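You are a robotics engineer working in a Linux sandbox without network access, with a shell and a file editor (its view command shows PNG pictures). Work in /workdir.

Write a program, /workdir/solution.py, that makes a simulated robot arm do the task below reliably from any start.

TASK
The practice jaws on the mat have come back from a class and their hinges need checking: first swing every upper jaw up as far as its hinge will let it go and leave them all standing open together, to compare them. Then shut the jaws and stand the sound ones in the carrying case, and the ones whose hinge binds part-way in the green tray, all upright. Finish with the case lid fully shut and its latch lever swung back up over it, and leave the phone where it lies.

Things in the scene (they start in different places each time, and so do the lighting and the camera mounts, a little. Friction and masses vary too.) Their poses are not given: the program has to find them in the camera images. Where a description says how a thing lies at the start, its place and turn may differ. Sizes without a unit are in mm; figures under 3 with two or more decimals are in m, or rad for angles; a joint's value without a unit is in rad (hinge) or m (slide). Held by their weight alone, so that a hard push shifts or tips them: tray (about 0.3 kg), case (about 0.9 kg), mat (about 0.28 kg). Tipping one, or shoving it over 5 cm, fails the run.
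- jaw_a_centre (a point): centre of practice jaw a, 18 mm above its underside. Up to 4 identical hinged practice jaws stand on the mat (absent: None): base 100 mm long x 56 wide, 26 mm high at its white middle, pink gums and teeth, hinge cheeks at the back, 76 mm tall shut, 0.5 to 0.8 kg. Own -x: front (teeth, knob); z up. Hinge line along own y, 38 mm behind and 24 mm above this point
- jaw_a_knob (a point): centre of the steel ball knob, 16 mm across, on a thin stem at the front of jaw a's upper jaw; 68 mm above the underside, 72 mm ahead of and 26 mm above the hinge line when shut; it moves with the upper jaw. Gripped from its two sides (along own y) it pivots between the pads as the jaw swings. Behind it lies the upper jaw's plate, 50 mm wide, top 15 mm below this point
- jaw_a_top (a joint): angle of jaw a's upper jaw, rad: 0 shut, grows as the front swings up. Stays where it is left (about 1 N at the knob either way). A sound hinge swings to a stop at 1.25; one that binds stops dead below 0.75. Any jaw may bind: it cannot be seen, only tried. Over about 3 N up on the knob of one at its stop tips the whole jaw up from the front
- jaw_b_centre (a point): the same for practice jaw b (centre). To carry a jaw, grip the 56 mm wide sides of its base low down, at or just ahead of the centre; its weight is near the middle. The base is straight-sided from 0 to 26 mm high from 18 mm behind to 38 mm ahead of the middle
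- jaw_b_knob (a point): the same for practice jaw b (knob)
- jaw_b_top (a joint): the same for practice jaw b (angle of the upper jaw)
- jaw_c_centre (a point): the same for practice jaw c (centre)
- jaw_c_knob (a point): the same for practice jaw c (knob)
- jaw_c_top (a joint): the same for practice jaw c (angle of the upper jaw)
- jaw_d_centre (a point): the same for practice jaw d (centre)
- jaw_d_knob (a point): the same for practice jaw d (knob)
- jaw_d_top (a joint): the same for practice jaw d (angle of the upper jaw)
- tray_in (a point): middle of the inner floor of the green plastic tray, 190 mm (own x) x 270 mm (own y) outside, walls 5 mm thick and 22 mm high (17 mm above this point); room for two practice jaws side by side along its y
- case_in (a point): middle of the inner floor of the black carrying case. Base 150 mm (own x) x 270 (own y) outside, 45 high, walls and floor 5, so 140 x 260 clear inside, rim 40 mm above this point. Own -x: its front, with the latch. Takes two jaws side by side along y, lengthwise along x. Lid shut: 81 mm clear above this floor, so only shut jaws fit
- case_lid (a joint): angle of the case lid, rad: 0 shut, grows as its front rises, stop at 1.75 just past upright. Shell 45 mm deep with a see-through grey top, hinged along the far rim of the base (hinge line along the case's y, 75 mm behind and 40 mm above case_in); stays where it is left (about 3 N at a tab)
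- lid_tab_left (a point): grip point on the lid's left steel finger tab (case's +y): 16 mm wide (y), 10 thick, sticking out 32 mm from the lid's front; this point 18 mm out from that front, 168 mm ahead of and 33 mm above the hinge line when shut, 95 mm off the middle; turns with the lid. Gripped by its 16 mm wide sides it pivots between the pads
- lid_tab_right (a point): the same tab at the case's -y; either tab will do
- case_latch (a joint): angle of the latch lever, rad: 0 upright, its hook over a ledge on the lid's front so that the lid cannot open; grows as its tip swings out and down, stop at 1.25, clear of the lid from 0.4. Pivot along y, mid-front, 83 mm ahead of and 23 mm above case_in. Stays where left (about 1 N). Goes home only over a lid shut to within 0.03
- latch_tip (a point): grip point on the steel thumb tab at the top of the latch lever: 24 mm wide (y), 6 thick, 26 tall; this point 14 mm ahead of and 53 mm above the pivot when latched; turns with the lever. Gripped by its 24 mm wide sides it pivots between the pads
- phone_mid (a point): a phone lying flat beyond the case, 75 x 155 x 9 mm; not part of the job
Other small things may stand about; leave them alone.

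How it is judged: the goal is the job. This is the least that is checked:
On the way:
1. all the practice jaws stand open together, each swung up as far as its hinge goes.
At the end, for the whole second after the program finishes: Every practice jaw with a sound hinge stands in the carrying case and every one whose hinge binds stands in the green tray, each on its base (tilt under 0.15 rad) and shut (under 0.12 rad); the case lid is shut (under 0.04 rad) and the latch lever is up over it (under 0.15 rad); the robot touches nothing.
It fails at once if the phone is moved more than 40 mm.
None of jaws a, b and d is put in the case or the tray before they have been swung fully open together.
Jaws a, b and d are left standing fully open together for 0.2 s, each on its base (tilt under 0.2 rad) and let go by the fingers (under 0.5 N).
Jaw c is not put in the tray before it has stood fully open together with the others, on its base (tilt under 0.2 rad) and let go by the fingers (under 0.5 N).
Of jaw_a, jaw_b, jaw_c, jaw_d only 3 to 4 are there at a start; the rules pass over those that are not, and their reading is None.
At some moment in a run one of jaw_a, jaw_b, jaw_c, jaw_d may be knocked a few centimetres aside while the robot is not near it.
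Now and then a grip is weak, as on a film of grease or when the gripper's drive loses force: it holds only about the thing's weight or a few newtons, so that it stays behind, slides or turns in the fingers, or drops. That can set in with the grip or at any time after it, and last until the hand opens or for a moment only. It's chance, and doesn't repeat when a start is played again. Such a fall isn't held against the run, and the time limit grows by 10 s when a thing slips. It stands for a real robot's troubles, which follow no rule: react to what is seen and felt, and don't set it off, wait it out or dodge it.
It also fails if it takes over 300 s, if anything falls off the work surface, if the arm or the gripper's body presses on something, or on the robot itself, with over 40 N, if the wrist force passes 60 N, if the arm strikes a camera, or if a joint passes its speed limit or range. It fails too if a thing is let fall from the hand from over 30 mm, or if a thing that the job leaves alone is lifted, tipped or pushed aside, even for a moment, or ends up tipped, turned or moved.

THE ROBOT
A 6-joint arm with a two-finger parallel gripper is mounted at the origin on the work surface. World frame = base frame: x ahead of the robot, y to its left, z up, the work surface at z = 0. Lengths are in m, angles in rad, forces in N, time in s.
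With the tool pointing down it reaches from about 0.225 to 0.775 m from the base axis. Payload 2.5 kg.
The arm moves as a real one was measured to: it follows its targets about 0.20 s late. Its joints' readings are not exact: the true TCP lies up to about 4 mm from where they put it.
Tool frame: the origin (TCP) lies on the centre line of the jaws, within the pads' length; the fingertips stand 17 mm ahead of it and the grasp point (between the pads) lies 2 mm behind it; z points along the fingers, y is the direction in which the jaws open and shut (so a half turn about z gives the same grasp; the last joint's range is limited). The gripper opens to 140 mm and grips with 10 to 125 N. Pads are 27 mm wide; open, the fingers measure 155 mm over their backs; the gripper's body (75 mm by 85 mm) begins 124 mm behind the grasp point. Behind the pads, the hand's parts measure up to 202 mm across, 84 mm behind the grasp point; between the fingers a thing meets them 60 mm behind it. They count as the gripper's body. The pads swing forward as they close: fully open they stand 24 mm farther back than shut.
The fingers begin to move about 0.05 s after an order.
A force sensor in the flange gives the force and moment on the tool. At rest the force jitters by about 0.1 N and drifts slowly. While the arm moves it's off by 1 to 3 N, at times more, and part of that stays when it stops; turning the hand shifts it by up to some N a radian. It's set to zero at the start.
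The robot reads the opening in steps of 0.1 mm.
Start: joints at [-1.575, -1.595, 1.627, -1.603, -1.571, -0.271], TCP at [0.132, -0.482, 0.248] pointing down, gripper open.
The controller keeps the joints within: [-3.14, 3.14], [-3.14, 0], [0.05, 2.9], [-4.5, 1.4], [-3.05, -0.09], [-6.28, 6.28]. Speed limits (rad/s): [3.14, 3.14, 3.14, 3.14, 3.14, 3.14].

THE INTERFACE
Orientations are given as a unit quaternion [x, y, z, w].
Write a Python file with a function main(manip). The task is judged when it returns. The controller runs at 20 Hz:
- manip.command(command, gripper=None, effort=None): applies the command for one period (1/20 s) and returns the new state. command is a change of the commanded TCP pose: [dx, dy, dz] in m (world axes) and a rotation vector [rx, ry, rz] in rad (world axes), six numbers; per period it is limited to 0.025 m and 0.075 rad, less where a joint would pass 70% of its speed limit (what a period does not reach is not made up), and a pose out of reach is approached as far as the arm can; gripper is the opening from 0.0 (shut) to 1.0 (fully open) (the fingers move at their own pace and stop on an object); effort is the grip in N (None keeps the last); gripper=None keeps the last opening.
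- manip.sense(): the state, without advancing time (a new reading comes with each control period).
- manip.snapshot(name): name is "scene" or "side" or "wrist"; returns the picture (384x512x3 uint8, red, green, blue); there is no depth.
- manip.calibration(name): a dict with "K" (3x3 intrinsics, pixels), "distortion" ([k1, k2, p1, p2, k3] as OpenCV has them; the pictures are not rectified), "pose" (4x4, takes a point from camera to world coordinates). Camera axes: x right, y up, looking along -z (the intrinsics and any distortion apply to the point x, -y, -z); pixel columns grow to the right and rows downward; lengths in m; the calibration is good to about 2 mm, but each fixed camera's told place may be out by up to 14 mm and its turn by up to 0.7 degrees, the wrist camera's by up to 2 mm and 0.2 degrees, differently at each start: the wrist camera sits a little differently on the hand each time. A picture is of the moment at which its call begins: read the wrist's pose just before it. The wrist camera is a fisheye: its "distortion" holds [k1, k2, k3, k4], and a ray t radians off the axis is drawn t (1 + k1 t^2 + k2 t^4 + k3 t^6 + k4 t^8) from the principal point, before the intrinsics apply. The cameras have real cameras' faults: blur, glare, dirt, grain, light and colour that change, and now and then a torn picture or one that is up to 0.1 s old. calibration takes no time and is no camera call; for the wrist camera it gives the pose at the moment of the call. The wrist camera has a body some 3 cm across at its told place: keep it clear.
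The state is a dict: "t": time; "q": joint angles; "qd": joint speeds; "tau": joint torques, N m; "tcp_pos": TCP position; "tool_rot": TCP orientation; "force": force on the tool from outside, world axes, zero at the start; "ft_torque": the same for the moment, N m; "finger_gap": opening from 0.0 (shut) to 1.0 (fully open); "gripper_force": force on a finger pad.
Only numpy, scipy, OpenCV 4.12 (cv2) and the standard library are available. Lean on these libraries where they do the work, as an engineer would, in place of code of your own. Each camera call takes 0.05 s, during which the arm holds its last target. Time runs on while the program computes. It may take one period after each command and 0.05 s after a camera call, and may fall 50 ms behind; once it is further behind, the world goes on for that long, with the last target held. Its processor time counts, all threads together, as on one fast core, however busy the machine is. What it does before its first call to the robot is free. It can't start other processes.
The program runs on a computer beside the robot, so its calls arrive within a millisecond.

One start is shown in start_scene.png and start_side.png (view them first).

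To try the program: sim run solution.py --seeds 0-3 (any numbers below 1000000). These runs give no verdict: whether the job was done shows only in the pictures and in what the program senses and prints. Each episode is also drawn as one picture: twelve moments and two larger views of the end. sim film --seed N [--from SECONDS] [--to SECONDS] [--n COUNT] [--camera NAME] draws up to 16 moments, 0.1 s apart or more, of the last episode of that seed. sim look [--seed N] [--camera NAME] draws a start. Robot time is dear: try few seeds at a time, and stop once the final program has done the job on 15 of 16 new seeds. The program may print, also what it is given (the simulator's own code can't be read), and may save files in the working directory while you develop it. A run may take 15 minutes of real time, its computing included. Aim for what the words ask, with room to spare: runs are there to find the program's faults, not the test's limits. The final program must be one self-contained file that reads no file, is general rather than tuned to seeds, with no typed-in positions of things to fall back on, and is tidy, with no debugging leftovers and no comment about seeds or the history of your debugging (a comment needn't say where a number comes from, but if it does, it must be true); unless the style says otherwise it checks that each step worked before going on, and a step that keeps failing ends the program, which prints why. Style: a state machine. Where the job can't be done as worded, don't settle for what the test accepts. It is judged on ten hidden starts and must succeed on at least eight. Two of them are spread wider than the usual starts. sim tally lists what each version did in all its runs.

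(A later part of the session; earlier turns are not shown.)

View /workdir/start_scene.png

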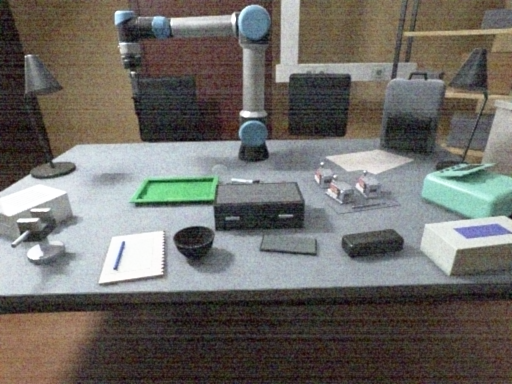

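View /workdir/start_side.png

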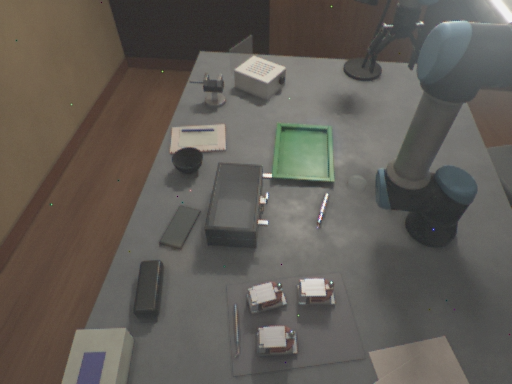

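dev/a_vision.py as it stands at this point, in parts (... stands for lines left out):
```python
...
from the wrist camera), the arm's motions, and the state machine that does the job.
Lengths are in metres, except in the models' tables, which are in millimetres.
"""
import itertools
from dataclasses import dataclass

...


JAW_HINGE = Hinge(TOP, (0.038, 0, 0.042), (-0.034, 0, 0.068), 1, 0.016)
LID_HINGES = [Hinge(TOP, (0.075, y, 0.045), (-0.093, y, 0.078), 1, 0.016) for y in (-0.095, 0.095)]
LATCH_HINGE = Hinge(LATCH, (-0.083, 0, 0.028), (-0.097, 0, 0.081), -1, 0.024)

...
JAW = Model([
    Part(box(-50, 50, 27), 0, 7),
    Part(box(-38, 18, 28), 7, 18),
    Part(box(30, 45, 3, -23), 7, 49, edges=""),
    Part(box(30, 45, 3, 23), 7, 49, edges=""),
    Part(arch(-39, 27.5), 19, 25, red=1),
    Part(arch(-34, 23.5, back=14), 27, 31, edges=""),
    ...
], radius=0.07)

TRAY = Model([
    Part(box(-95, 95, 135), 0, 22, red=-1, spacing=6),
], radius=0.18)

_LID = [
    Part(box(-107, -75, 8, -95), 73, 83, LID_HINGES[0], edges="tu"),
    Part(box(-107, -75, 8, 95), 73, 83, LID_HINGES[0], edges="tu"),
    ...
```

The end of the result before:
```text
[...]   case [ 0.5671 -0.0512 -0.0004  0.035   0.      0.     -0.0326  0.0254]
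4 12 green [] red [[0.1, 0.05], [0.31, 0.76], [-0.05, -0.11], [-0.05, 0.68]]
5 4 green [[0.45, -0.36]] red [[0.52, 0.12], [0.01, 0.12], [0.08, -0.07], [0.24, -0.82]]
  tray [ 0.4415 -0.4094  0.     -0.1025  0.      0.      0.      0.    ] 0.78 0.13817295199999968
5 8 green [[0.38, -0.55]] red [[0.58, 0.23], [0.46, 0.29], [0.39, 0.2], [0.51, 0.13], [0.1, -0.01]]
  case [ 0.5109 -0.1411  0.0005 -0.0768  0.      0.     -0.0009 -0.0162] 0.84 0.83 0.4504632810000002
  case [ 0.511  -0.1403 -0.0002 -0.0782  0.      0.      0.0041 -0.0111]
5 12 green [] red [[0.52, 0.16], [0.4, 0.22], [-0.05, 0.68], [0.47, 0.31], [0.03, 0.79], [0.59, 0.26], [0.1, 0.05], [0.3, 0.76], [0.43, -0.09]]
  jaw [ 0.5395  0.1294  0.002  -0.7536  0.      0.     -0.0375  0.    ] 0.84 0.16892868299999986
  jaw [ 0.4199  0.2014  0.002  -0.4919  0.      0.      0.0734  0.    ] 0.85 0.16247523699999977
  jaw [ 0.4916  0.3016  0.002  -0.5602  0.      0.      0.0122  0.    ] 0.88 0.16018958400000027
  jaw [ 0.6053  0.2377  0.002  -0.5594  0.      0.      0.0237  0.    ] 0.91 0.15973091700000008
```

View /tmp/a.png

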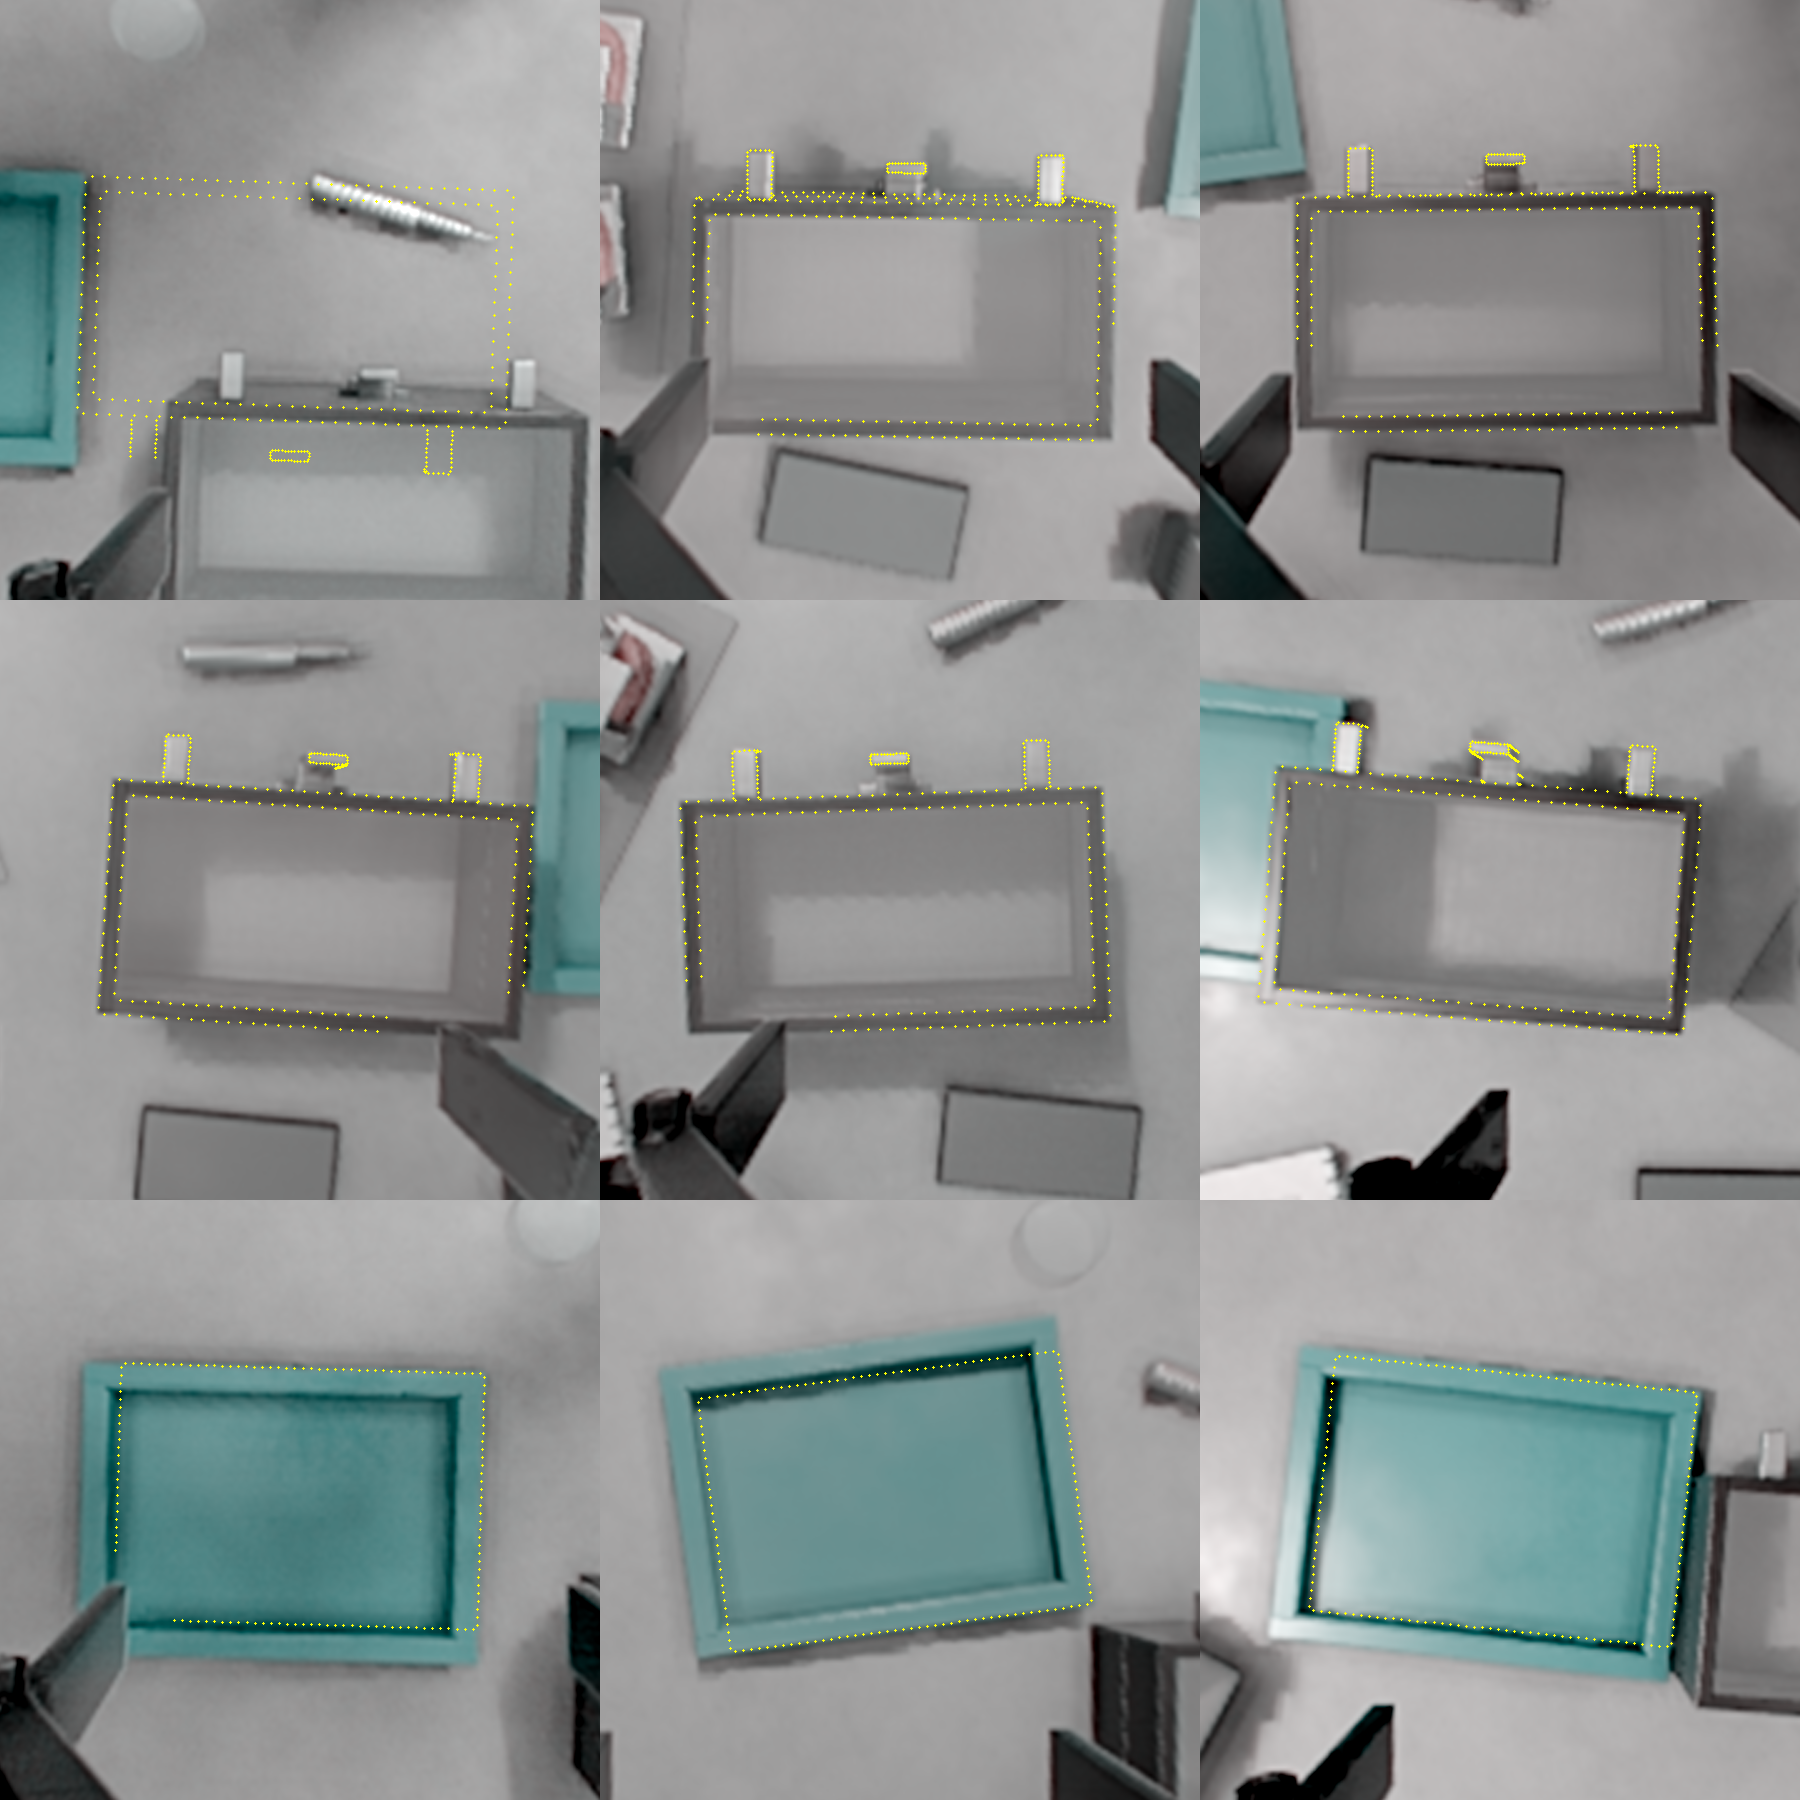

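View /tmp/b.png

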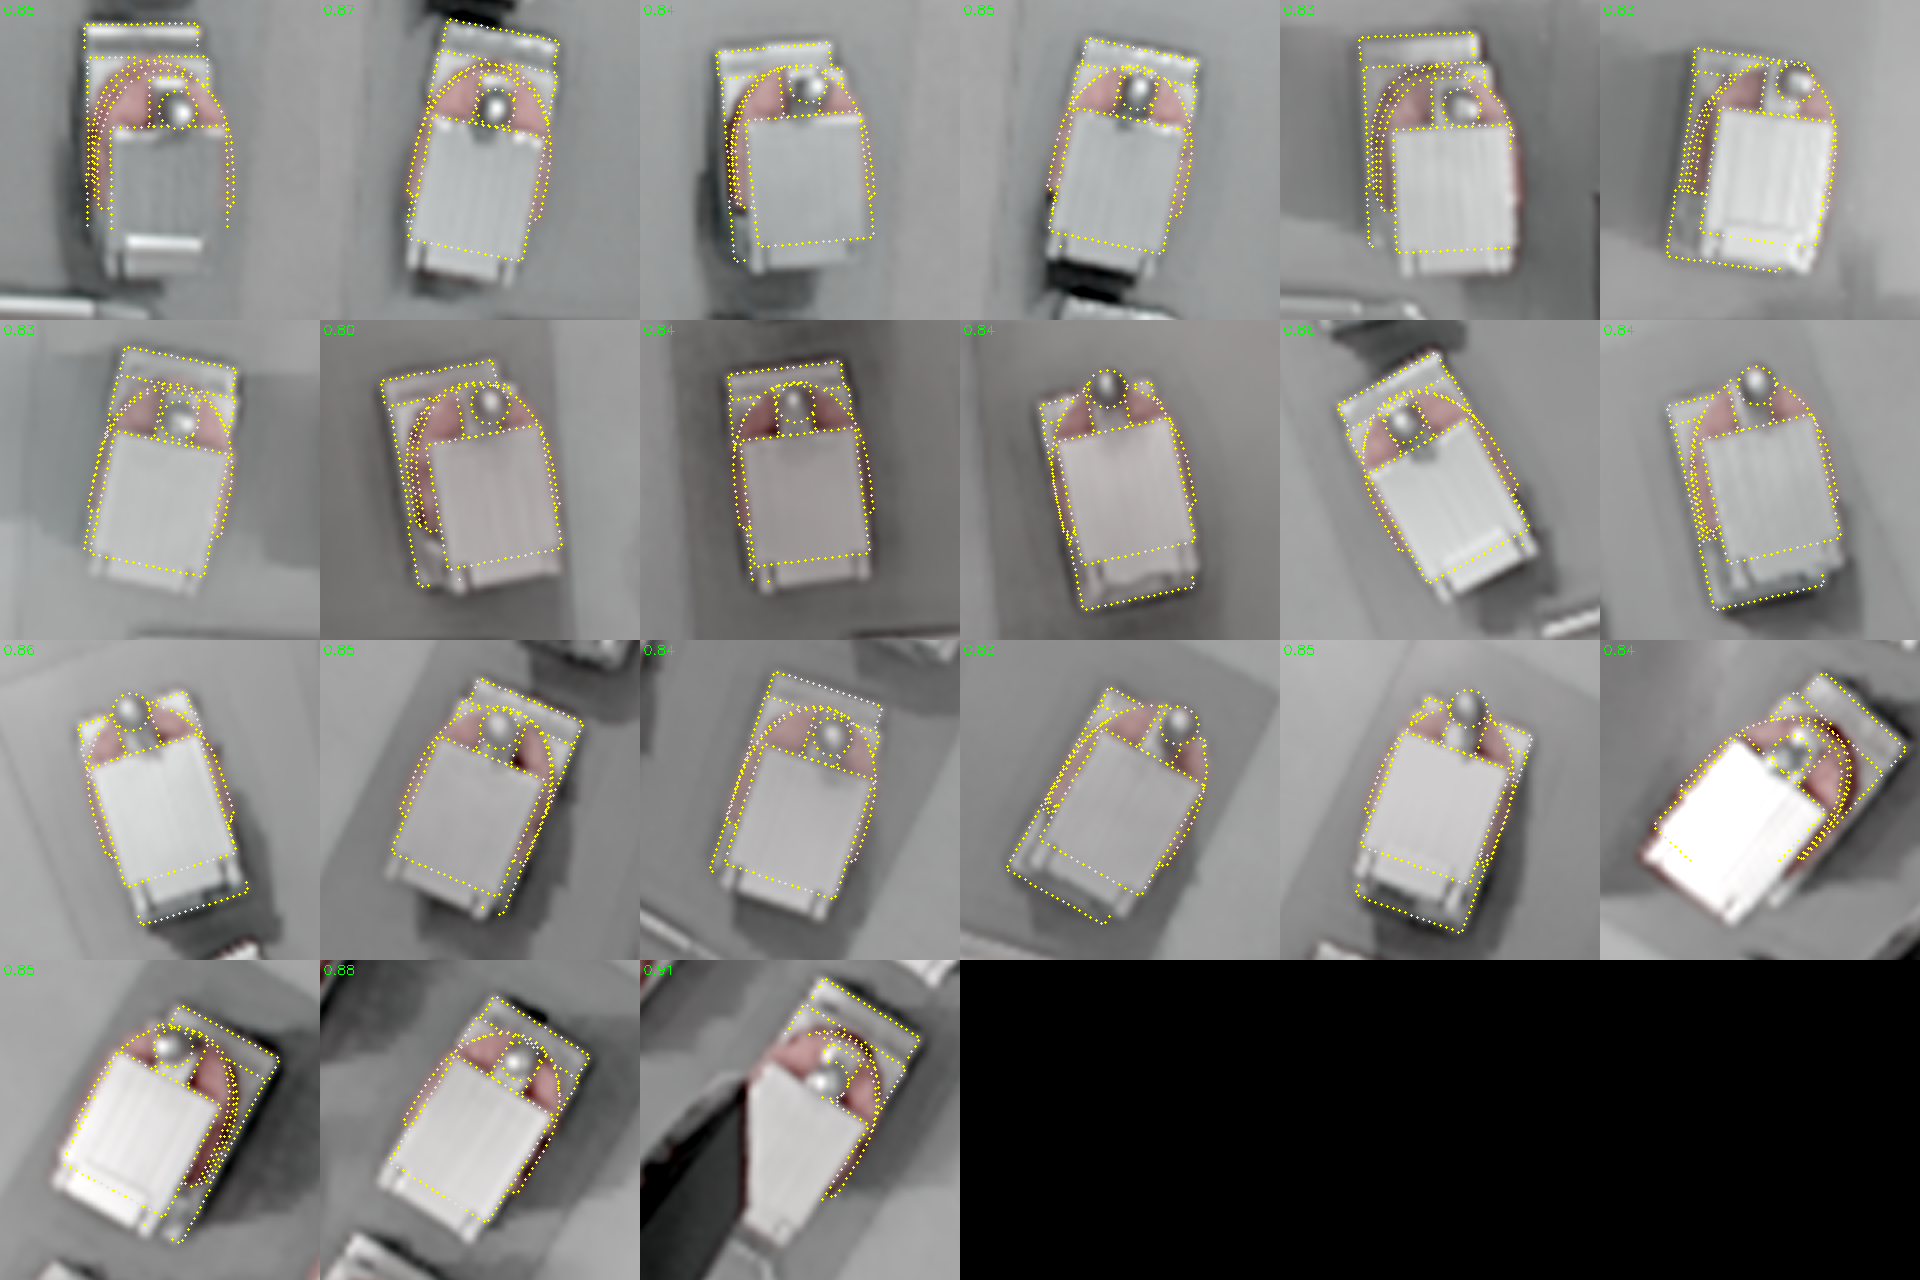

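```bash
cd /workdir; python3 - <<'E'
s=open('dev/a_vision.py').read()
s=s.replace("Part(box(-95, 95, 135), 0, 22, red=-1, spacing=6),","Part(box(-108, 108, 148), 20, 22, red=-1, spacing=6),    # the lip round its walls")
s=s.replace("], radius=0.18)\n\n_LID","], radius=0.19)\n\n_LID")
s=s.replace('Part(box(30, 45, 3, -23), 7, 49, edges=""),','Part(box(35, 45, 3, -23), 7, 50),').replace('Part(box(30, 45, 3, 23), 7, 49, edges=""),','Part(box(35, 45, 3, 23), 7, 50),')
s=s.replace("(-0.093, y, 0.078)","(-0.096, y, 0.078)")
open('dev/a_vision.py','w').write(s)
E
cat > dev/b_arm.py <<'E'


# ---------------------------------------------------------------------------------------------
# Arm
# ---------------------------------------------------------------------------------------------

PERIOD = 0.05
FULL_GAP = 0.14
FINGER_THICKNESS = 0.008
MAX_RADIUS = 0.75
LIGHT_GRIP, CARRY_GRIP = 10.0, 22.0


class Setback(Exception):
    """A step did not work; the state machine tries it again."""


class Dropped(Setback):
    """The jaw has left the fingers."""


def tips_ahead(gap):
    """How far the fingertips stand below the TCP; the pads swing back as they open."""
    return 0.017 - 0.024 * (gap / FULL_GAP) ** 2.3


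class Arm:
    """Moves the hand, always pointing down. At a thing's yaw, the fingers shut along the thing's y
    and the camera is on the side of its front."""

    def __init__(self, manip):
        self.manip = manip
        self.state = manip.sense()
        self.target, self.yaw = self.position, self._sensed_yaw()
        self.holding = False
        camera = np.asarray(manip.calibration("wrist")["pose"])[:3, 3]
        self.camera_offset = (camera - self.position) @ turn(Z, self.yaw)

    position = property(lambda self: np.array(self.state["tcp_pos"], float))
    force = property(lambda self: np.array(self.state["force"], float))
    gap = property(lambda self: self.state["finger_gap"] * FULL_GAP)
    time = property(lambda self: self.state["t"])

    def _sensed_yaw(self):
        back = Rotation.from_quat(self.state["tool_rot"]).apply([-1.0, 0, 0])
        return float(np.arctan2(back[Y], back[X]))

    def step(self, target=None, yaw=None, gap=None, effort=None):
        target = self.target if target is None else np.array(target, float)
        yaw = self.yaw if yaw is None else yaw
        opening = None if gap is None else min(gap / FULL_GAP, 1.0)
        self.state = self.manip.command([*(target - self.target), 0.0, 0.0, yaw - self.yaw], opening, effort)
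        self.target, self.yaw = target, yaw
        if self.holding and self.gap < 0.045:
            self.holding = False
            raise Dropped("the jaw slipped out of the fingers")

    def rest(self, periods=4):
        """Stand still; return the mean force over the last three periods."""
        forces = []
        for _ in range(periods):
            self.step()
            forces.append(self.force)
        return np.mean(forces[-3:], axis=0)

    def fingers(self, gap, effort=None):
        """Open or shut the fingers and wait until they have stopped."""
        self.step(gap=gap, effort=effort)
        self.step()
        for _ in range(20):
            before = self.gap
            self.step()
            if abs(self.gap - before) < 0.3 * MM:
                break

    def recoil(self, direction):
        """Cancel what is left of a motion that has met something. The arm lags behind its targets,
        so the target is thrown back beyond the hand for a moment."""
        here, lead = self.position, (self.target - self.position) @ direction
        for back in (lead, lead, lead, 0.0):
            self.step(self.target + np.clip(here - back * direction - self.target, -0.014, 0.014))
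        for _ in range(4):
            self.step(self.target + np.clip(here - self.target, -0.014, 0.014))

    def glide(self, goal, yaw=None, speed=0.4, gap=None, limit=25.0):
        """Move the target along a straight line, easing in and out."""
        start, start_yaw, tare = self.target, self.yaw, self.force
        path = np.asarray(goal, float) - start
        bearing = np.arctan2(goal[Y], goal[X])
        swivel = 0.0 if yaw is None else bearing + wrap(yaw - bearing) - start_yaw
        length = np.linalg.norm(path)
        ease = 0.7 if self.holding else 2.5    # greatest acceleration
        duration = max(1.5 * length / speed, 1.5 * abs(swivel) / 1.2, np.sqrt(6 * length / ease))
        for u in np.linspace(0, 1, int(duration / PERIOD) + 2)[1:]:
            u = u * u * (3 - 2 * u)
            self.step(start + u * path, start_yaw + u * swivel, gap)
            if np.linalg.norm(self.force - tare) > limit:
                self.recoil(path / (length + 1e-9))
                raise Setback("the hand met something on its way")

    def settle(self):
        """Wait for the arm to arrive, and make up whatever the controller left out of the motion."""
        for _ in range(3):
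            for _ in range(20):
                before = self.position
                self.step()
                if np.linalg.norm(self.position - before) < 0.15 * MM and np.abs(self.state["qd"]).max() < 0.015:
                    break
            goal, yaw, twist = self.target, self.yaw, wrap(self._sensed_yaw() - self.yaw)
            if np.linalg.norm(self.position - goal) < 2 * MM and abs(twist) < 0.02:
                return
            self.target, self.yaw = self.position, yaw + twist
            self.glide(goal, yaw, speed=0.1)
        raise Setback("the arm cannot reach its target")

    def rise(self, z, speed=0.4):
        if z > self.target[Z] + MM:
            self.glide(np.r_[self.target[:2], z], speed=speed)

    def lower(self, z, speed, limit, tare):
        """Go down at a steady speed; return True if something bore up by `limit` before `z`."""
        for _ in range(int((self.target[Z] - z) / (speed * PERIOD)) + 7):
            self.step(np.r_[self.target[:2], max(z, self.target[Z] - speed * PERIOD)])
            if self.force[Z] - tare[Z] > limit:
                self.recoil(-UP)
                return True
        return False

    def view(self):
        """The median of three pictures, which removes grain and a torn picture."""
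        calibration, state = self.manip.calibration("wrist"), self.manip.sense()
        a, b, c = (np.asarray(self.manip.snapshot("wrist")) for _ in range(3))
        return View(np.maximum(np.minimum(a, b), np.minimum(np.maximum(a, b), c)), calibration, state)


class Swing:
    """Grips a hinge's handle, which is between the fingers, and leads it round the hinge while
    giving way to forces across its path."""
    GIVE = 0.04 * MM    # per newton and period

    def __init__(self, arm, hinge, pose):
        self.arm, self.hinge, self.rot = arm, hinge, attitude(pose)
        self.aim = self.angle = pose[hinge.index]
        self.centre = arm.target - self.rot @ hinge.lever(self.aim)
        self.resistance = 0.0    # against opening
        self.tare = arm.rest(3)
        arm.fingers(0.0, LIGHT_GRIP)
        if abs(arm.gap - hinge.width) > 5 * MM:
            raise Setback("the fingers missed the handle")
        self.wait(4)

    def tick(self, change=0.0):
        side = self.rot[:, Y]
        outward = self.rot @ self.hinge.lever(self.aim)
        radius = np.linalg.norm(outward)
        outward /= radius
        lag = (self.arm.position - self.centre) @ np.cross(side, outward) * self.hinge.sense / radius
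        self.angle = self.aim + lag
        outward = self.rot @ self.hinge.lever(self.angle) / radius
        force = self.arm.force - self.tare
        self.resistance = -force @ np.cross(side, outward) * self.hinge.sense
        for direction in (side, outward):
            push = force @ direction
            self.centre += direction * self.GIVE * np.clip(push - np.clip(push, -0.5, 0.5), -7, 7)
        self.aim += change
        self.arm.step(self.centre + self.rot @ self.hinge.lever(self.aim))
        if self.arm.gap < self.hinge.width - 7 * MM:
            raise Setback("the handle slipped out of the fingers")

    def wait(self, periods):
        """Stay; return the mean resistance over the last three periods."""
        felt = []
        for _ in range(periods):
            self.tick()
            felt.append(self.resistance)
        return np.mean(felt[-3:])

    def to(self, goal, rate, limit):
        """Swing towards an angle; return True if a force of `limit` blocked the way."""
        way, hits = np.sign(goal - self.aim), 0
        while abs(goal - self.aim) > 1e-6:
            self.tick(np.clip(goal - self.aim, -rate * PERIOD, rate * PERIOD))
            hits = hits + 1 if way * self.resistance > limit else 0
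            if hits == 2:
                self.aim = self.angle
                return True
        return False

    def shut(self, rate, limit):
        """Swing the hinge shut and press it home."""
        radius = np.linalg.norm(self.hinge.lever(0.0))
        near = 0.008 / radius
        if self.aim <= near or not self.to(near, rate, limit + 3):
            self.to(-0.012 / radius, 0.014 / radius, limit)
        self.wait(4)

    def to_stop(self, last):
        """Open a jaw until it stops and return the angle there; None if no stop was felt by `last`.
        At a stop the jaw starts to tip, which is felt as a step in the force. Going back a little
        tells a real one from noise: a tipped jaw still pulls the hand down, a free hinge pushes up."""
        rate, felt, angles = 0.4, [], []
        while self.aim < last:
            self.tick(rate * PERIOD)
            felt.append(self.resistance)
            angles.append(self.angle)
            if len(felt) < 8:
                continue
            usual = np.median(felt[5:-2][-14:]) if len(felt) > 9 else 2.2
            if min(felt[-2:]) > min(usual + 1.0, 3.8):
                stop = angles[-3]
                self.wait(5)
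                self.to(self.aim - 0.06, rate, np.inf)
                if self.wait(6) > 0.0:
                    self.to(stop + 0.035, rate, np.inf)
                    self.wait(5)
                    return stop
                felt, angles = [], []
        self.wait(5)
        return None

    def release(self):
        self.arm.fingers(self.hinge.width + 0.022)
E
cat > dev/c_job.py <<'E'


# ---------------------------------------------------------------------------------------------
# The job
# ---------------------------------------------------------------------------------------------

TIME_LIMIT = 295.0
TRIES = 5
MAT_TOP, FLOOR_TOP = 0.002, 0.005
LOOK_HEIGHT, HIGH, CARRY_HEIGHT = 0.17, 0.28, 0.135    # of the TCP
JAW_WIDTH, GRIP_AHEAD, GRIP_HEIGHT = 0.056, 0.004, 0.007
SOUND_STOP, LID_OPEN, LATCH_OPEN = 1.25, 1.68, 0.85
GOOD_MATCH = 0.68
PLANAR = {X: 0.01, Y: 0.01, YAW: 0.2}


def outline(half_x, half_y):
    """Points along the sides of a rectangle."""
    u = np.linspace(-1, 1, 41)
    sides = [np.c_[u, 0 * u + s] for s in (-1, 1)] + [np.c_[0 * u + s, u] for s in (-1, 1)]
    return np.c_[np.vstack(sides) * [half_x, half_y], np.zeros(4 * len(u))]


JAW_OUTLINE = outline(0.05, JAW_WIDTH / 2)


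@dataclass(eq=False)
class Container:
    name: str
    inside: tuple    # half of the clear length and width
    pose: np.ndarray = None

    def holds(self, jaw_pose):
        return bool((np.abs(to_local(self.pose, to_world(jaw_pose, JAW_OUTLINE))[:, :2])
                     < np.add(self.inside, 3 * MM)).all())


@dataclass(eq=False)
class Jaw:
    name: str
    pose: np.ndarray
    opened: np.ndarray = None    # its pose when it was left at its stop
    home: Container = None
    stowed: bool = False


class Job:
    """The state machine. Each state does one step, checks it, and returns the next state."""

    def __init__(self, manip):
        self.arm = Arm(manip)
        self.case = Container("case", (0.07, 0.13))
        self.tray = Container("tray", (0.09, 0.13))
        self.jaws = []
        self.jaw = None    # the one being worked on
        self.lid_tabs = itertools.cycle(LID_HINGES)

    def run(self):
        state, setbacks = self.survey, Counter()
        while state:
            if self.arm.time > TIME_LIMIT + 10 * self.slips:
                self.report(f"stopped: out of time in {state.__name__}")
                return
            try:
                state = state()
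            except Setback as setback:
                self.report(f"{state.__name__}: {setback}")
                setbacks[state.__name__, self.jaw] += 1
                self.back_off()
                if setbacks[state.__name__, self.jaw] >= TRIES:
                    self.report(f"stopped: {state.__name__} failed {TRIES} times")
                    return
        self.report("done")

    slips = 0

    def report(self, text):
        print(f"{self.arm.time:6.1f} s  {text}")

    def back_off(self):
        """Let go of whatever is held, setting a jaw down first, and lift the hand clear."""
        arm = self.arm
        with suppress(Setback):
            if arm.holding:
                self.set_down(arm.target[Z])
            elif arm.gap < 0.03 and arm.target[Z] < HIGH - 0.03:
                arm.fingers(0.042)
        with suppress(Setback):
            arm.rise(self.safe_height(arm.target, arm.yaw, LOOK_HEIGHT), speed=0.15)

    # Getting about

    def safe_height(self, point, yaw, least, half_span=0.105):
        """`least`, or a height above the lid if the hand would meet the open lid there."""
        case = self.case.pose
        if case is None or case[TOP] < 0.2:
            return least
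        hand = to_local(case, to_world(make_pose(*point[:2], yaw=yaw), outline(0.045, half_span)))
        front = min(to_local(case, LID_HINGES[0].handle_at(case))[X] - 0.03, 0.075)
        in_lid = (hand[:, X] > front) & (hand[:, X] < 0.16) & (np.abs(hand[:, Y]) < 0.15)
        return HIGH if in_lid.any() else least

    def travel(self, goal, yaw, gap=None):
        """Up, across and down to the goal, clear of everything on the table."""
        arm = self.arm
        least, half_span, speed = (CARRY_HEIGHT, 0.075, 0.3) if arm.holding else (LOOK_HEIGHT, 0.105, 0.42)
        height = max(self.safe_height(arm.target + u * (goal - arm.target),
                                      arm.yaw + u * wrap(yaw - arm.yaw), least, half_span)
                     for u in np.linspace(0, 1, 15))
        arm.rise(height, speed)
        arm.glide(np.r_[goal[:2], max(height, goal[Z])], yaw, speed, gap)
        if goal[Z] < height - MM:
            arm.rest(4)
            arm.glide(goal, speed=speed)
        arm.settle()

    def look(self, spot, yaw, height=LOOK_HEIGHT):
        """Take a view with the camera above a spot."""
        goal = np.r_[spot[:2], 0.0] - turn(Z, yaw) @ self.arm.camera_offset
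        goal[:2] *= min(1.0, MAX_RADIUS / np.hypot(*goal[:2]))
        goal[Z] = max(height, self.safe_height(goal, yaw, LOOK_HEIGHT))
        self.travel(goal, yaw, FULL_GAP)
        if self.arm.gap < FULL_GAP - 2 * MM:
            self.arm.fingers(FULL_GAP)
        return self.arm.view()

    def reach_down(self, point, yaw, gap, depth):
        """Come down on a point until the fingertips, at the gap, stand `depth` below it."""
        arm = self.arm
        z = point[Z] - depth + tips_ahead(gap)
        self.travel(np.r_[point[:2], max(z + 0.04, LOOK_HEIGHT)], yaw, gap)
        if abs(arm.gap - gap) > 2 * MM:
            arm.fingers(gap)
        arm.glide(np.r_[point[:2], z + 0.012], speed=0.2, limit=10.0)
        if arm.lower(z, 0.04, 6.0, arm.rest(2)):
            raise Setback("the fingers came down on something")

    def take_handle(self, hinge, pose):
        self.reach_down(hinge.handle_at(pose), pose[YAW], hinge.width + 0.024, depth=0.008)
        return Swing(self.arm, hinge, pose)

    # Seeing

    def floor_under(self, pose):
        return FLOOR_TOP if any(c.holds(pose) for c in (self.case, self.tray)) else MAT_TOP

    def match_jaw(self, view, jaw):
        """The jaw's pose, if the view shows it within a knock of where it was."""
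        angles = [jaw.pose[TOP]] + [a for a in (0, 0.3, 0.6, 0.9, SOUND_STOP) if abs(a - jaw.pose[TOP]) > 0.15]
        for yaws in ((-0.1, 0.0, 0.1), np.arange(-0.9, 0.91, 0.15)):
            guesses = variants(jaw.pose, {YAW: jaw.pose[YAW] + np.array(yaws), TOP: angles})
            pose, score = locate(JAW, view, guesses, 0.06, 0.045, {**PLANAR, TOP: 0.3})
            if score > GOOD_MATCH + 0.08:
                break
        if score > GOOD_MATCH and all(distance(pose, j.pose) > 0.045 for j in self.jaws if j is not jaw):
            return pose
        return None

    def spot_jaws(self, view, angles=(0.0,), skip=()):
        """The poses of the jaws near the middle of a view, turned any way."""
        found = []
        for spot in view.blobs(view.red > 0.06, 0.02, 0.045, 0.06):
            if distance(spot, view.eye) < 0.3 and all(distance(spot, p) > 0.045 for p in [*skip, *found]):
                guesses = variants(make_pose(*spot, MAT_TOP), {YAW: np.arange(-np.pi, np.pi, 0.2), TOP: angles})
                pose, score = locate(JAW, view, guesses, 0.035, 0.045, {**PLANAR, TOP: 0.1})
                if score > GOOD_MATCH and all(distance(pose, p) > 0.05 for p in [*skip, *found]):
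                    found.append(pose)
        return found

    def see_jaw(self, jaw):
        """Measure the jaw from just ahead of it, and again from its new place if it has moved."""
        for _ in range(3):
            view = self.look(to_world(jaw.pose, [-0.045, 0, 0]), jaw.pose[YAW])
            pose = self.match_jaw(view, jaw)
            if pose is None:
                pose = self.recover_jaw(jaw)
            moved = distance(pose, jaw.pose) > 0.015 or abs(wrap(pose[YAW] - jaw.pose[YAW])) > 0.3
            jaw.pose = changed(pose, {Z: self.floor_under(pose), TOP: np.clip(pose[TOP], 0, SOUND_STOP)})
            if not moved:
                return jaw.pose
        raise Setback(f"{jaw.name} does not show in one place")

    def recover_jaw(self, jaw):
        view = self.look(jaw.pose, np.arctan2(jaw.pose[Y], jaw.pose[X]), HIGH)
        found = self.spot_jaws(view, (0.0, 0.5), [j.pose for j in self.jaws if j is not jaw])
        if not found:
            raise Setback(f"{jaw.name} is not to be seen standing on its base")
        return min(found, key=lambda pose: distance(pose, jaw.pose))

    def see_case(self, lids=(), latches=()):
        """Measure the case; its lid and latch may be as last seen or at one of the angles given."""
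        case = self.case.pose
        lid_up = max([case[TOP], *lids]) > 0.2
        view = self.look(to_world(case, [0.02 if lid_up else -0.1, 0, 0]), case[YAW], HIGH if lid_up else 0.19)
        for index, angles in ((TOP, lids), (LATCH, latches)):
            guesses = variants(case, {index: [case[index], *angles]})
            best = sorted(guesses, key=lambda pose: -agreement(CASE, view, pose))[:3]
            best = [fit(CASE, view, pose, {**PLANAR, TOP: 0.1, LATCH: 0.2}) for pose in best]
            case = max(best, key=lambda pose: agreement(CASE, view, pose))
        if agreement(CASE, view, case) < 0.55:
            raise Setback("the case is not where it was")
        self.case.pose = changed(case, {TOP: max(case[TOP], 0.0), LATCH: max(case[LATCH], 0.0)})
        return self.case.pose

    def see_tray(self):
        tray = self.tray.pose
        view = self.look(tray, tray[YAW], HIGH - 0.06)
        pose, score = locate(TRAY, view, [tray], 0.04, 0.022, PLANAR, shrink=3)
        if score < 0.6:
            raise Setback("the tray is not where it was")
        self.tray.pose = pose

    # States

    def survey(self):
        """Sweep the camera across the table and find the case, the tray and the jaws."""
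        self.jaws, cases, trays, jaws = [], [], [], []
        for bearing in (-0.7, 0.0, 0.7):
            view = self.look(0.56 * np.array([np.cos(bearing), np.sin(bearing)]), bearing / 2, HIGH)
            for spot in view.blobs(view.green > 0.08, 0.05, 0.01, 0.5)[:2]:
                guesses = variants(make_pose(*spot), {YAW: np.arange(-np.pi / 2, np.pi / 2, 0.08)})
                trays.append(locate(TRAY, view, guesses, 0.08, 0.022, PLANAR, shrink=3))
            if bearing >= 0 and not any(score > GOOD_MATCH for _, score in cases):
                guesses = variants(make_pose(*view.eye[:2]), {YAW: np.arange(-np.pi, np.pi, 0.07)})
                cases.append(locate(LID_TOP, view, guesses, 0.25, 0.09, PLANAR, shrink=3))
            jaws += self.spot_jaws(view, skip=jaws)
        for container, found in ((self.case, cases), (self.tray, trays)):
            pose, score = max(found, key=lambda f: f[1], default=(None, 0.0))
            if score < 0.6:
                raise Setback(f"the {container.name} was not found")
            container.pose = pose
        if not jaws:
            raise Setback("no jaw was found")
        self.jaws = [Jaw("", pose) for pose in jaws]
        return self.count_jaws

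    def overview(self):
        """A view of all the jaws at once, from a little ahead of them."""
        poses = np.array([jaw.pose for jaw in self.jaws])
        yaw = np.angle(np.exp(1j * poses[:, YAW]).sum())
        return self.look(poses[:, :3].mean(0) + turn(Z, yaw) @ [0.01, 0, 0], yaw, HIGH - 0.04), yaw

    def count_jaws(self):
        view, yaw = self.overview()
        poses = sorted(self.spot_jaws(view), key=lambda pose: -pose[:3] @ turn(Z, yaw)[:, X])
        if poses:
            self.jaws = [Jaw(f"jaw {i + 1}", pose) for i, pose in enumerate(poses)]    # hindmost first
        if not 3 <= len(poses) <= 4:
            raise Setback(f"{len(poses)} jaws were found, not 3 or 4")
        self.report(f"found the case, the tray and {len(poses)} jaws")
        return self.open_jaw

    def open_jaw(self):
        """Swing the next upper jaw up to its stop, and tell from the angle whether its hinge binds."""
        jaw = self.jaw = next((j for j in self.jaws if j.opened is None), None)
        if jaw is None:
            return self.compare
        pose = self.see_jaw(jaw)
        swing = self.take_handle(JAW_HINGE, changed(pose, {TOP: pose[TOP] * (pose[TOP] > 0.08)}))
        try:
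            if swing.aim > 0.2:    # it may be at its stop already: take a run-up
                swing.to(max(swing.aim - 0.3, 0.05), 0.6, 6.0)
                swing.wait(4)
            stop = swing.to_stop(SOUND_STOP + 0.2)
        finally:
            jaw.pose[TOP] = min(swing.angle, SOUND_STOP)
        swing.release()
        angle = self.see_jaw(jaw)[TOP]
        if stop is None or abs(angle - stop) > 0.12 or 0.85 < angle < SOUND_STOP - 0.08:
            raise Setback(f"{jaw.name} stands at {angle:.2f} rad, which is not where a stop was felt")
        jaw.opened, jaw.home = jaw.pose.copy(), self.case if angle > 1.0 else self.tray
        self.report(f"{jaw.name} stops at {stop:.2f} rad (seen: {angle:.2f}): for the {jaw.home.name}")
        return self.open_jaw

    def compare(self):
        """See that all the jaws still stand as they were left."""
        self.jaw = None
        view, _ = self.overview()
        for jaw in self.jaws:
            pose = self.match_jaw(view, jaw)
            if pose is None or distance(pose, jaw.opened) > 0.008 or jaw.opened[TOP] - pose[TOP] > 0.12:
                pose = self.see_jaw(jaw)
                if distance(pose, jaw.opened) > 0.006 or jaw.opened[TOP] - pose[TOP] > 0.06:
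                    self.report(f"{jaw.name} has been disturbed")
                    jaw.opened = None
        if any(jaw.opened is None for jaw in self.jaws):
            return self.open_jaw
        self.report("all the jaws stand open together")
        return self.shut_jaws

    def shut(self, jaw):
        """Shut a jaw that has just been seen, and see it again."""
        swing = self.take_handle(JAW_HINGE, jaw.pose)
        try:
            swing.shut(0.8, 5.0)
        finally:
            jaw.pose[TOP] = max(swing.angle, 0.0)
        swing.release()
        if self.see_jaw(jaw)[TOP] > 0.07:
            raise Setback(f"{jaw.name} is still open by {jaw.pose[TOP]:.2f} rad")

    def shut_jaws(self):
        jaw = self.jaw = next((j for j in reversed(self.jaws) if j.pose[TOP] > 0.07), None)
        if jaw is None:
            self.report("all the jaws are shut")
            return self.fetch
        self.see_jaw(jaw)
        self.shut(jaw)
        return self.shut_jaws

    def room_beside(self, pose, jaw):
        """The free width to the right and to the left of where a jaw at the pose is gripped."""
        things = [to_world(j.pose, JAW_OUTLINE) for j in self.jaws if j is not jaw]
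        things += [to_world(c.pose, outline(*c.inside)) for c in (self.case, self.tray)]
        points = to_local(pose, np.vstack(things))
        across = points[np.abs(points[:, X] + GRIP_AHEAD) < 0.02, Y]
        return np.array([np.min(s * across[s * across > 0], initial=0.2) - JAW_WIDTH / 2 for s in (-1, 1)])

    def free_place(self, jaw):
        """Where in its container the jaw is to stand: the far side first, then beside the others."""
        home = jaw.home
        count = sum(j.home is home for j in self.jaws)
        near = np.sign(to_local(home.pose, jaw.pose[:3])[Y])
        taken = [to_local(home.pose, to_world(j.pose, JAW_OUTLINE))[:, Y]
                 for j in self.jaws if j is not jaw and home.holds(j.pose)]

        def room(y):
            beside = [max(t.min() - y, y - t.max()) for t in taken]
            return min([home.inside[Y] - abs(y), *beside]) - JAW_WIDTH / 2

        slots = -near * np.linspace(1, -1, max(count, 2)) * (0.06 if count <= 2 else 0.083)
        y = next((y for y in slots if room(y) > (0.03 if count <= 2 else 0.018)), None)
        if y is None:
            y = max(np.arange(-0.09, 0.091, 0.002), key=room)
        if room(y) < FINGER_THICKNESS + 4 * MM:
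            raise Setback(f"there is no room for {jaw.name} in the {home.name}")
        return make_pose(*to_world(home.pose, [0, y, FLOOR_TOP]), home.pose[YAW]), room(y)

    def fetch(self):
        """Pick up the next jaw: those for the tray first, and hemmed-in ones last."""
        waiting = [j for j in self.jaws if not j.stowed]
        if not waiting:
            return self.inspect
        jaw = self.jaw = min(waiting, key=lambda j: (self.room_beside(j.pose, j).min() < 0.02,
                                                     j.home is self.case, distance(j.pose, j.home.pose)))
        if jaw.home is self.case and self.case.pose[TOP] < LID_OPEN - 0.12:
            return self.unlatch
        pose = self.see_jaw(jaw)
        if pose[TOP] > 0.09:
            self.shut(jaw)
            return self.fetch
        if jaw.home.holds(pose):
            jaw.stowed = True
            self.report(f"{jaw.name} stands in the {jaw.home.name}")
            return self.fetch

        arm = self.arm
        play = np.clip((self.room_beside(pose, jaw) - FINGER_THICKNESS) / 2, 2.5 * MM, 0.012)
        gap = JAW_WIDTH + play.sum()
        point = to_world(pose, [-GRIP_AHEAD, (play[1] - play[0]) / 2, GRIP_HEIGHT])
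        self.reach_down(point, pose[YAW], gap, tips_ahead(gap) - tips_ahead(JAW_WIDTH))
        tare = arm.rest(2)
        arm.fingers(0.0, CARRY_GRIP)
        if abs(arm.gap - JAW_WIDTH) > 5 * MM:
            arm.fingers(gap)
            raise Setback(f"the fingers did not close on the base of {jaw.name}")
        arm.holding = True
        arm.rest(2)
        arm.rise(arm.target[Z] + 0.015)
        weight = tare[Z] - arm.rest(7)[Z]
        in_hand = self.see_held()
        if weight < 2.5 or in_hand is None or abs(in_hand[PITCH]) > 0.15:
            raise Setback(f"{jaw.name} did not come up squarely with the hand")
        return self.stow

    def see_held(self):
        """The pose of the jaw in the fingers, or None if it is not made out."""
        arm = self.arm
        view = arm.view()
        grip = np.array([GRIP_AHEAD, 0, -GRIP_HEIGHT - tips_ahead(JAW_WIDTH)])
        guesses = [make_pose(*(arm.position + turn(Z, arm.yaw) @ turn(Y, pitch) @ grip), arm.yaw)
                   + np.eye(8)[PITCH] * pitch for pitch in (0.0, -0.3, 0.3, -0.6, 0.6)]
        pose, score = locate(JAW, view, guesses, 0.015, 0.045,
                             {X: 0.005, Y: 0.005, Z: 0.002, YAW: 0.02, PITCH: 0.1}, keep=2)
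        return pose if score > GOOD_MATCH else None

    def set_down(self, clear):
        """Lower the jaw until it stands, quickly as far as the height `clear`, and let go."""
        arm = self.arm
        tare = arm.rest(3)
        lowest = tips_ahead(JAW_WIDTH) + 0.002
        if clear < arm.target[Z]:
            arm.glide(np.r_[arm.target[:2], clear], speed=0.12, limit=9.0)
            arm.rest(2)
        arm.lower(lowest, 0.012 if arm.target[Z] < 0.06 else 0.025, 9.0, tare)
        arm.holding = False
        self.jaw.pose = make_pose(*arm.target[:2], FLOOR_TOP, arm.yaw)
        room = self.room_beside(self.jaw.pose, self.jaw).min()
        arm.fingers(JAW_WIDTH + np.clip(room - FINGER_THICKNESS, 0.006, 0.02))

    def stow(self):
        """Carry the jaw to its container and stand it there."""
        arm, jaw = self.arm, self.jaw
        try:
            place, _ = self.free_place(jaw)
            above = np.r_[to_world(place, [-GRIP_AHEAD, 0, 0])[:2], CARRY_HEIGHT]
            self.travel(above, place[YAW])
            in_hand = self.see_held()
            clear = FLOOR_TOP + GRIP_HEIGHT + tips_ahead(JAW_WIDTH) + 0.01
            if in_hand is None:
                clear = CARRY_HEIGHT
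            else:
                clear += 0.06 * abs(in_hand[PITCH])
                shift = to_local(place, in_hand[:3])[X]
                if abs(shift) > 4 * MM:
                    arm.glide(arm.target - attitude(place)[:, X] * shift)
                    arm.settle()
            self.set_down(clear)
        except Dropped as dropped:
            self.report(f"{jaw.name}: {dropped}")
            jaw.pose = make_pose(*arm.position[:2], MAT_TOP, arm.yaw)
            self.slips += 1
        return self.fetch

    def inspect(self):
        """Before the lid goes down, see that every jaw stands shut where it belongs."""
        self.jaw = None
        for jaw in sorted(self.jaws, key=lambda j: (j.home is self.tray, distance(j.pose, self.arm.target))):
            pose = self.see_jaw(jaw)
            jaw.stowed = pose[TOP] < 0.09 and jaw.home.holds(pose)
        return self.shut_lid if all(jaw.stowed for jaw in self.jaws) else self.fetch

    def work(self, hinge, goal, rate):
        """Swing the lid or the latch to an angle, and see the case again."""
        case = self.case.pose
        start = case[hinge.index]
        try:
            swing = self.take_handle(hinge, case)
            try:
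                if goal == 0:
                    swing.shut(rate, 7.0)
                else:
                    swing.to(goal, rate, 12.0)
                    swing.wait(7)
            finally:
                case[hinge.index] = max(swing.angle, 0.0)
            swing.release()
            slipped = False
        except Setback as setback:
            self.report(str(setback))
            self.back_off()
            slipped = True
        angles = np.arange(0, max(start, goal) + 0.1, 0.04) if slipped or hinge is LATCH_HINGE else ()
        return self.see_case(*(((), angles) if hinge is LATCH_HINGE else (angles, ())))[hinge.index]

    def unlatch(self):
        self.jaw = None
        if self.see_case()[LATCH] < 0.55 and self.work(LATCH_HINGE, LATCH_OPEN, 0.7) < 0.55:
            raise Setback("the latch did not open")
        return self.open_lid

    def open_lid(self):
        if self.work(self.nearer_tab(), LID_OPEN, 0.5) < LID_OPEN - 0.12:
            raise Setback("the lid did not open")
        self.report("the case is open")
        return self.fetch

    def nearer_tab(self):
        opened = changed(self.case.pose, {TOP: LID_OPEN})
        return min(LID_HINGES, key=lambda hinge: np.hypot(*hinge.handle_at(opened)[:2]))

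    def shut_lid(self):
        if self.see_case()[TOP] > 0.05 and self.work(self.nearer_tab(), 0.0, 0.5) > 0.05:
            raise Setback("the lid did not shut")
        return self.latch

    def latch(self):
        if self.work(LATCH_HINGE, 0.0, 0.7) > 0.08:
            raise Setback("the latch did not go home")
        self.report("the case is shut and latched")
        return None


def main(manip):
    Job(manip).run()
E
sed -i 's/^import itertools$/import itertools\nfrom collections import Counter\nfrom contextlib import suppress/' dev/a_vision.py
cat > dev/d_debug.py <<'E'


# ---- development recorder ----
import pickle as _pk, time as _tm, traceback as _tb, os as _os
_REC={'steps':[],'views':[],'fits':[],'ticks':[],'msgs':[]}
def _hook():
    st=Arm.step
    def step(self,*a,**k):
        try: st(self,*a,**k)
        finally: _REC['steps'].append((self.time,self.target.copy(),self.position,self.force,self.gap,self.state['gripper_force'],np.array(self.state['ft_torque'])))
    Arm.step=step
    vi=View.__init__
    def init(self,p,c,s):
        vi(self,p,c,s); self.id=len(_REC['views']); _REC['views'].append((p,c,s))
    View.__init__=init
    global locate
    lo=locate
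    def loc(model,view,*a,**k):
        p,s=lo(model,view,*a,**k); _REC['fits'].append((view.id,[n for n in ('JAW','TRAY','LID_TOP','CASE') if globals()[n] is model][0],p.copy(),s)); return p,s
    locate=loc
    sc=Job.see_case
    def see_case(self,*a,**k):
        p=sc(self,*a,**k); _REC['fits'].append((len(_REC['views'])-1,'CASE',p.copy(),0)); return p
    Job.see_case=see_case
    tk=Swing.tick
    def tick(self,*a):
        _REC['ticks'].append((self.arm.time,round(float(self.tare[0]),5),self.aim,self.angle,self.resistance)); tk(self,*a)
    Swing.tick=tick
    rp=Job.report
    def report(self,t): _REC['msgs'].append((self.arm.time,t)); rp(self,t)
    Job.report=report
_hook()
_main=main
def main(manip):
    try: _main(manip)
    except Exception: print(_tb.format_exc())
    finally:
        n=f'/workdir/data/r_{_os.urandom(3).hex()}.pkl'; _pk.dump(_REC,open(n,'wb')); print(n)
E
cat > dev/build.sh <<'E'
cd /workdir; cat dev/a_vision.py dev/b_arm.py dev/c_job.py > solution.py; cat solution.py dev/d_debug.py > dev/rec.py; python3 -c "import solution" && rm -rf __pycache__
E
sh dev/build.sh; time sim run dev/rec.py --seeds 1
```

```text
seed 1: ran (226.64 s, 6.14 s of it while the program computed)
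  peaks (forces smoothed over 0.04 s; joint_speed as a share of its limit): {'wrist_N': 34.35, 'joint_speed': 0.5}
  printed:
       9.5 s  found the case, the tray and 4 jaws
      18.7 s  jaw 1 stops at 0.58 rad (seen: 0.61): for the tray
      29.4 s  open_jaw: jaw 2 stands at 1.23 rad, which is not where a stop was felt
      37.4 s  open_jaw: jaw 2 stands at 1.22 rad, which is not where a stop was felt
      45.1 s  jaw 2 stops at 1.24 rad (seen: 1.25): for the case
      55.8 s  open_jaw: jaw 3 stands at 1.23 rad, which is not where a stop was felt
      63.7 s  open_jaw: jaw 3 stands at 1.25 rad, which is not where a stop was felt
      71.5 s  jaw 3 stops at 1.23 rad (seen: 1.20): for the case
      81.2 s  jaw 4 stops at 0.44 rad (seen: 0.40): for the tray
      82.7 s  all the jaws stand open together
     114.4 s  all the jaws are shut
     131.6 s  jaw 1 stands in the tray
     152.0 s  jaw 4 stands in the tray
     169.4 s  the case is open
     184.2 s  jaw 2 stands in the case
     198.3 s  jaw 3 stands in the case
     225.1 s  the case is shut and latched
     225.1 s  done
    /workdir/data/r_060c10.pkl
seed 1 drawn, picture: /workdir/pics/film_9_1.png
1 run

real	3m42.169s
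user	0m0.038s
sys	0m0.004s
```

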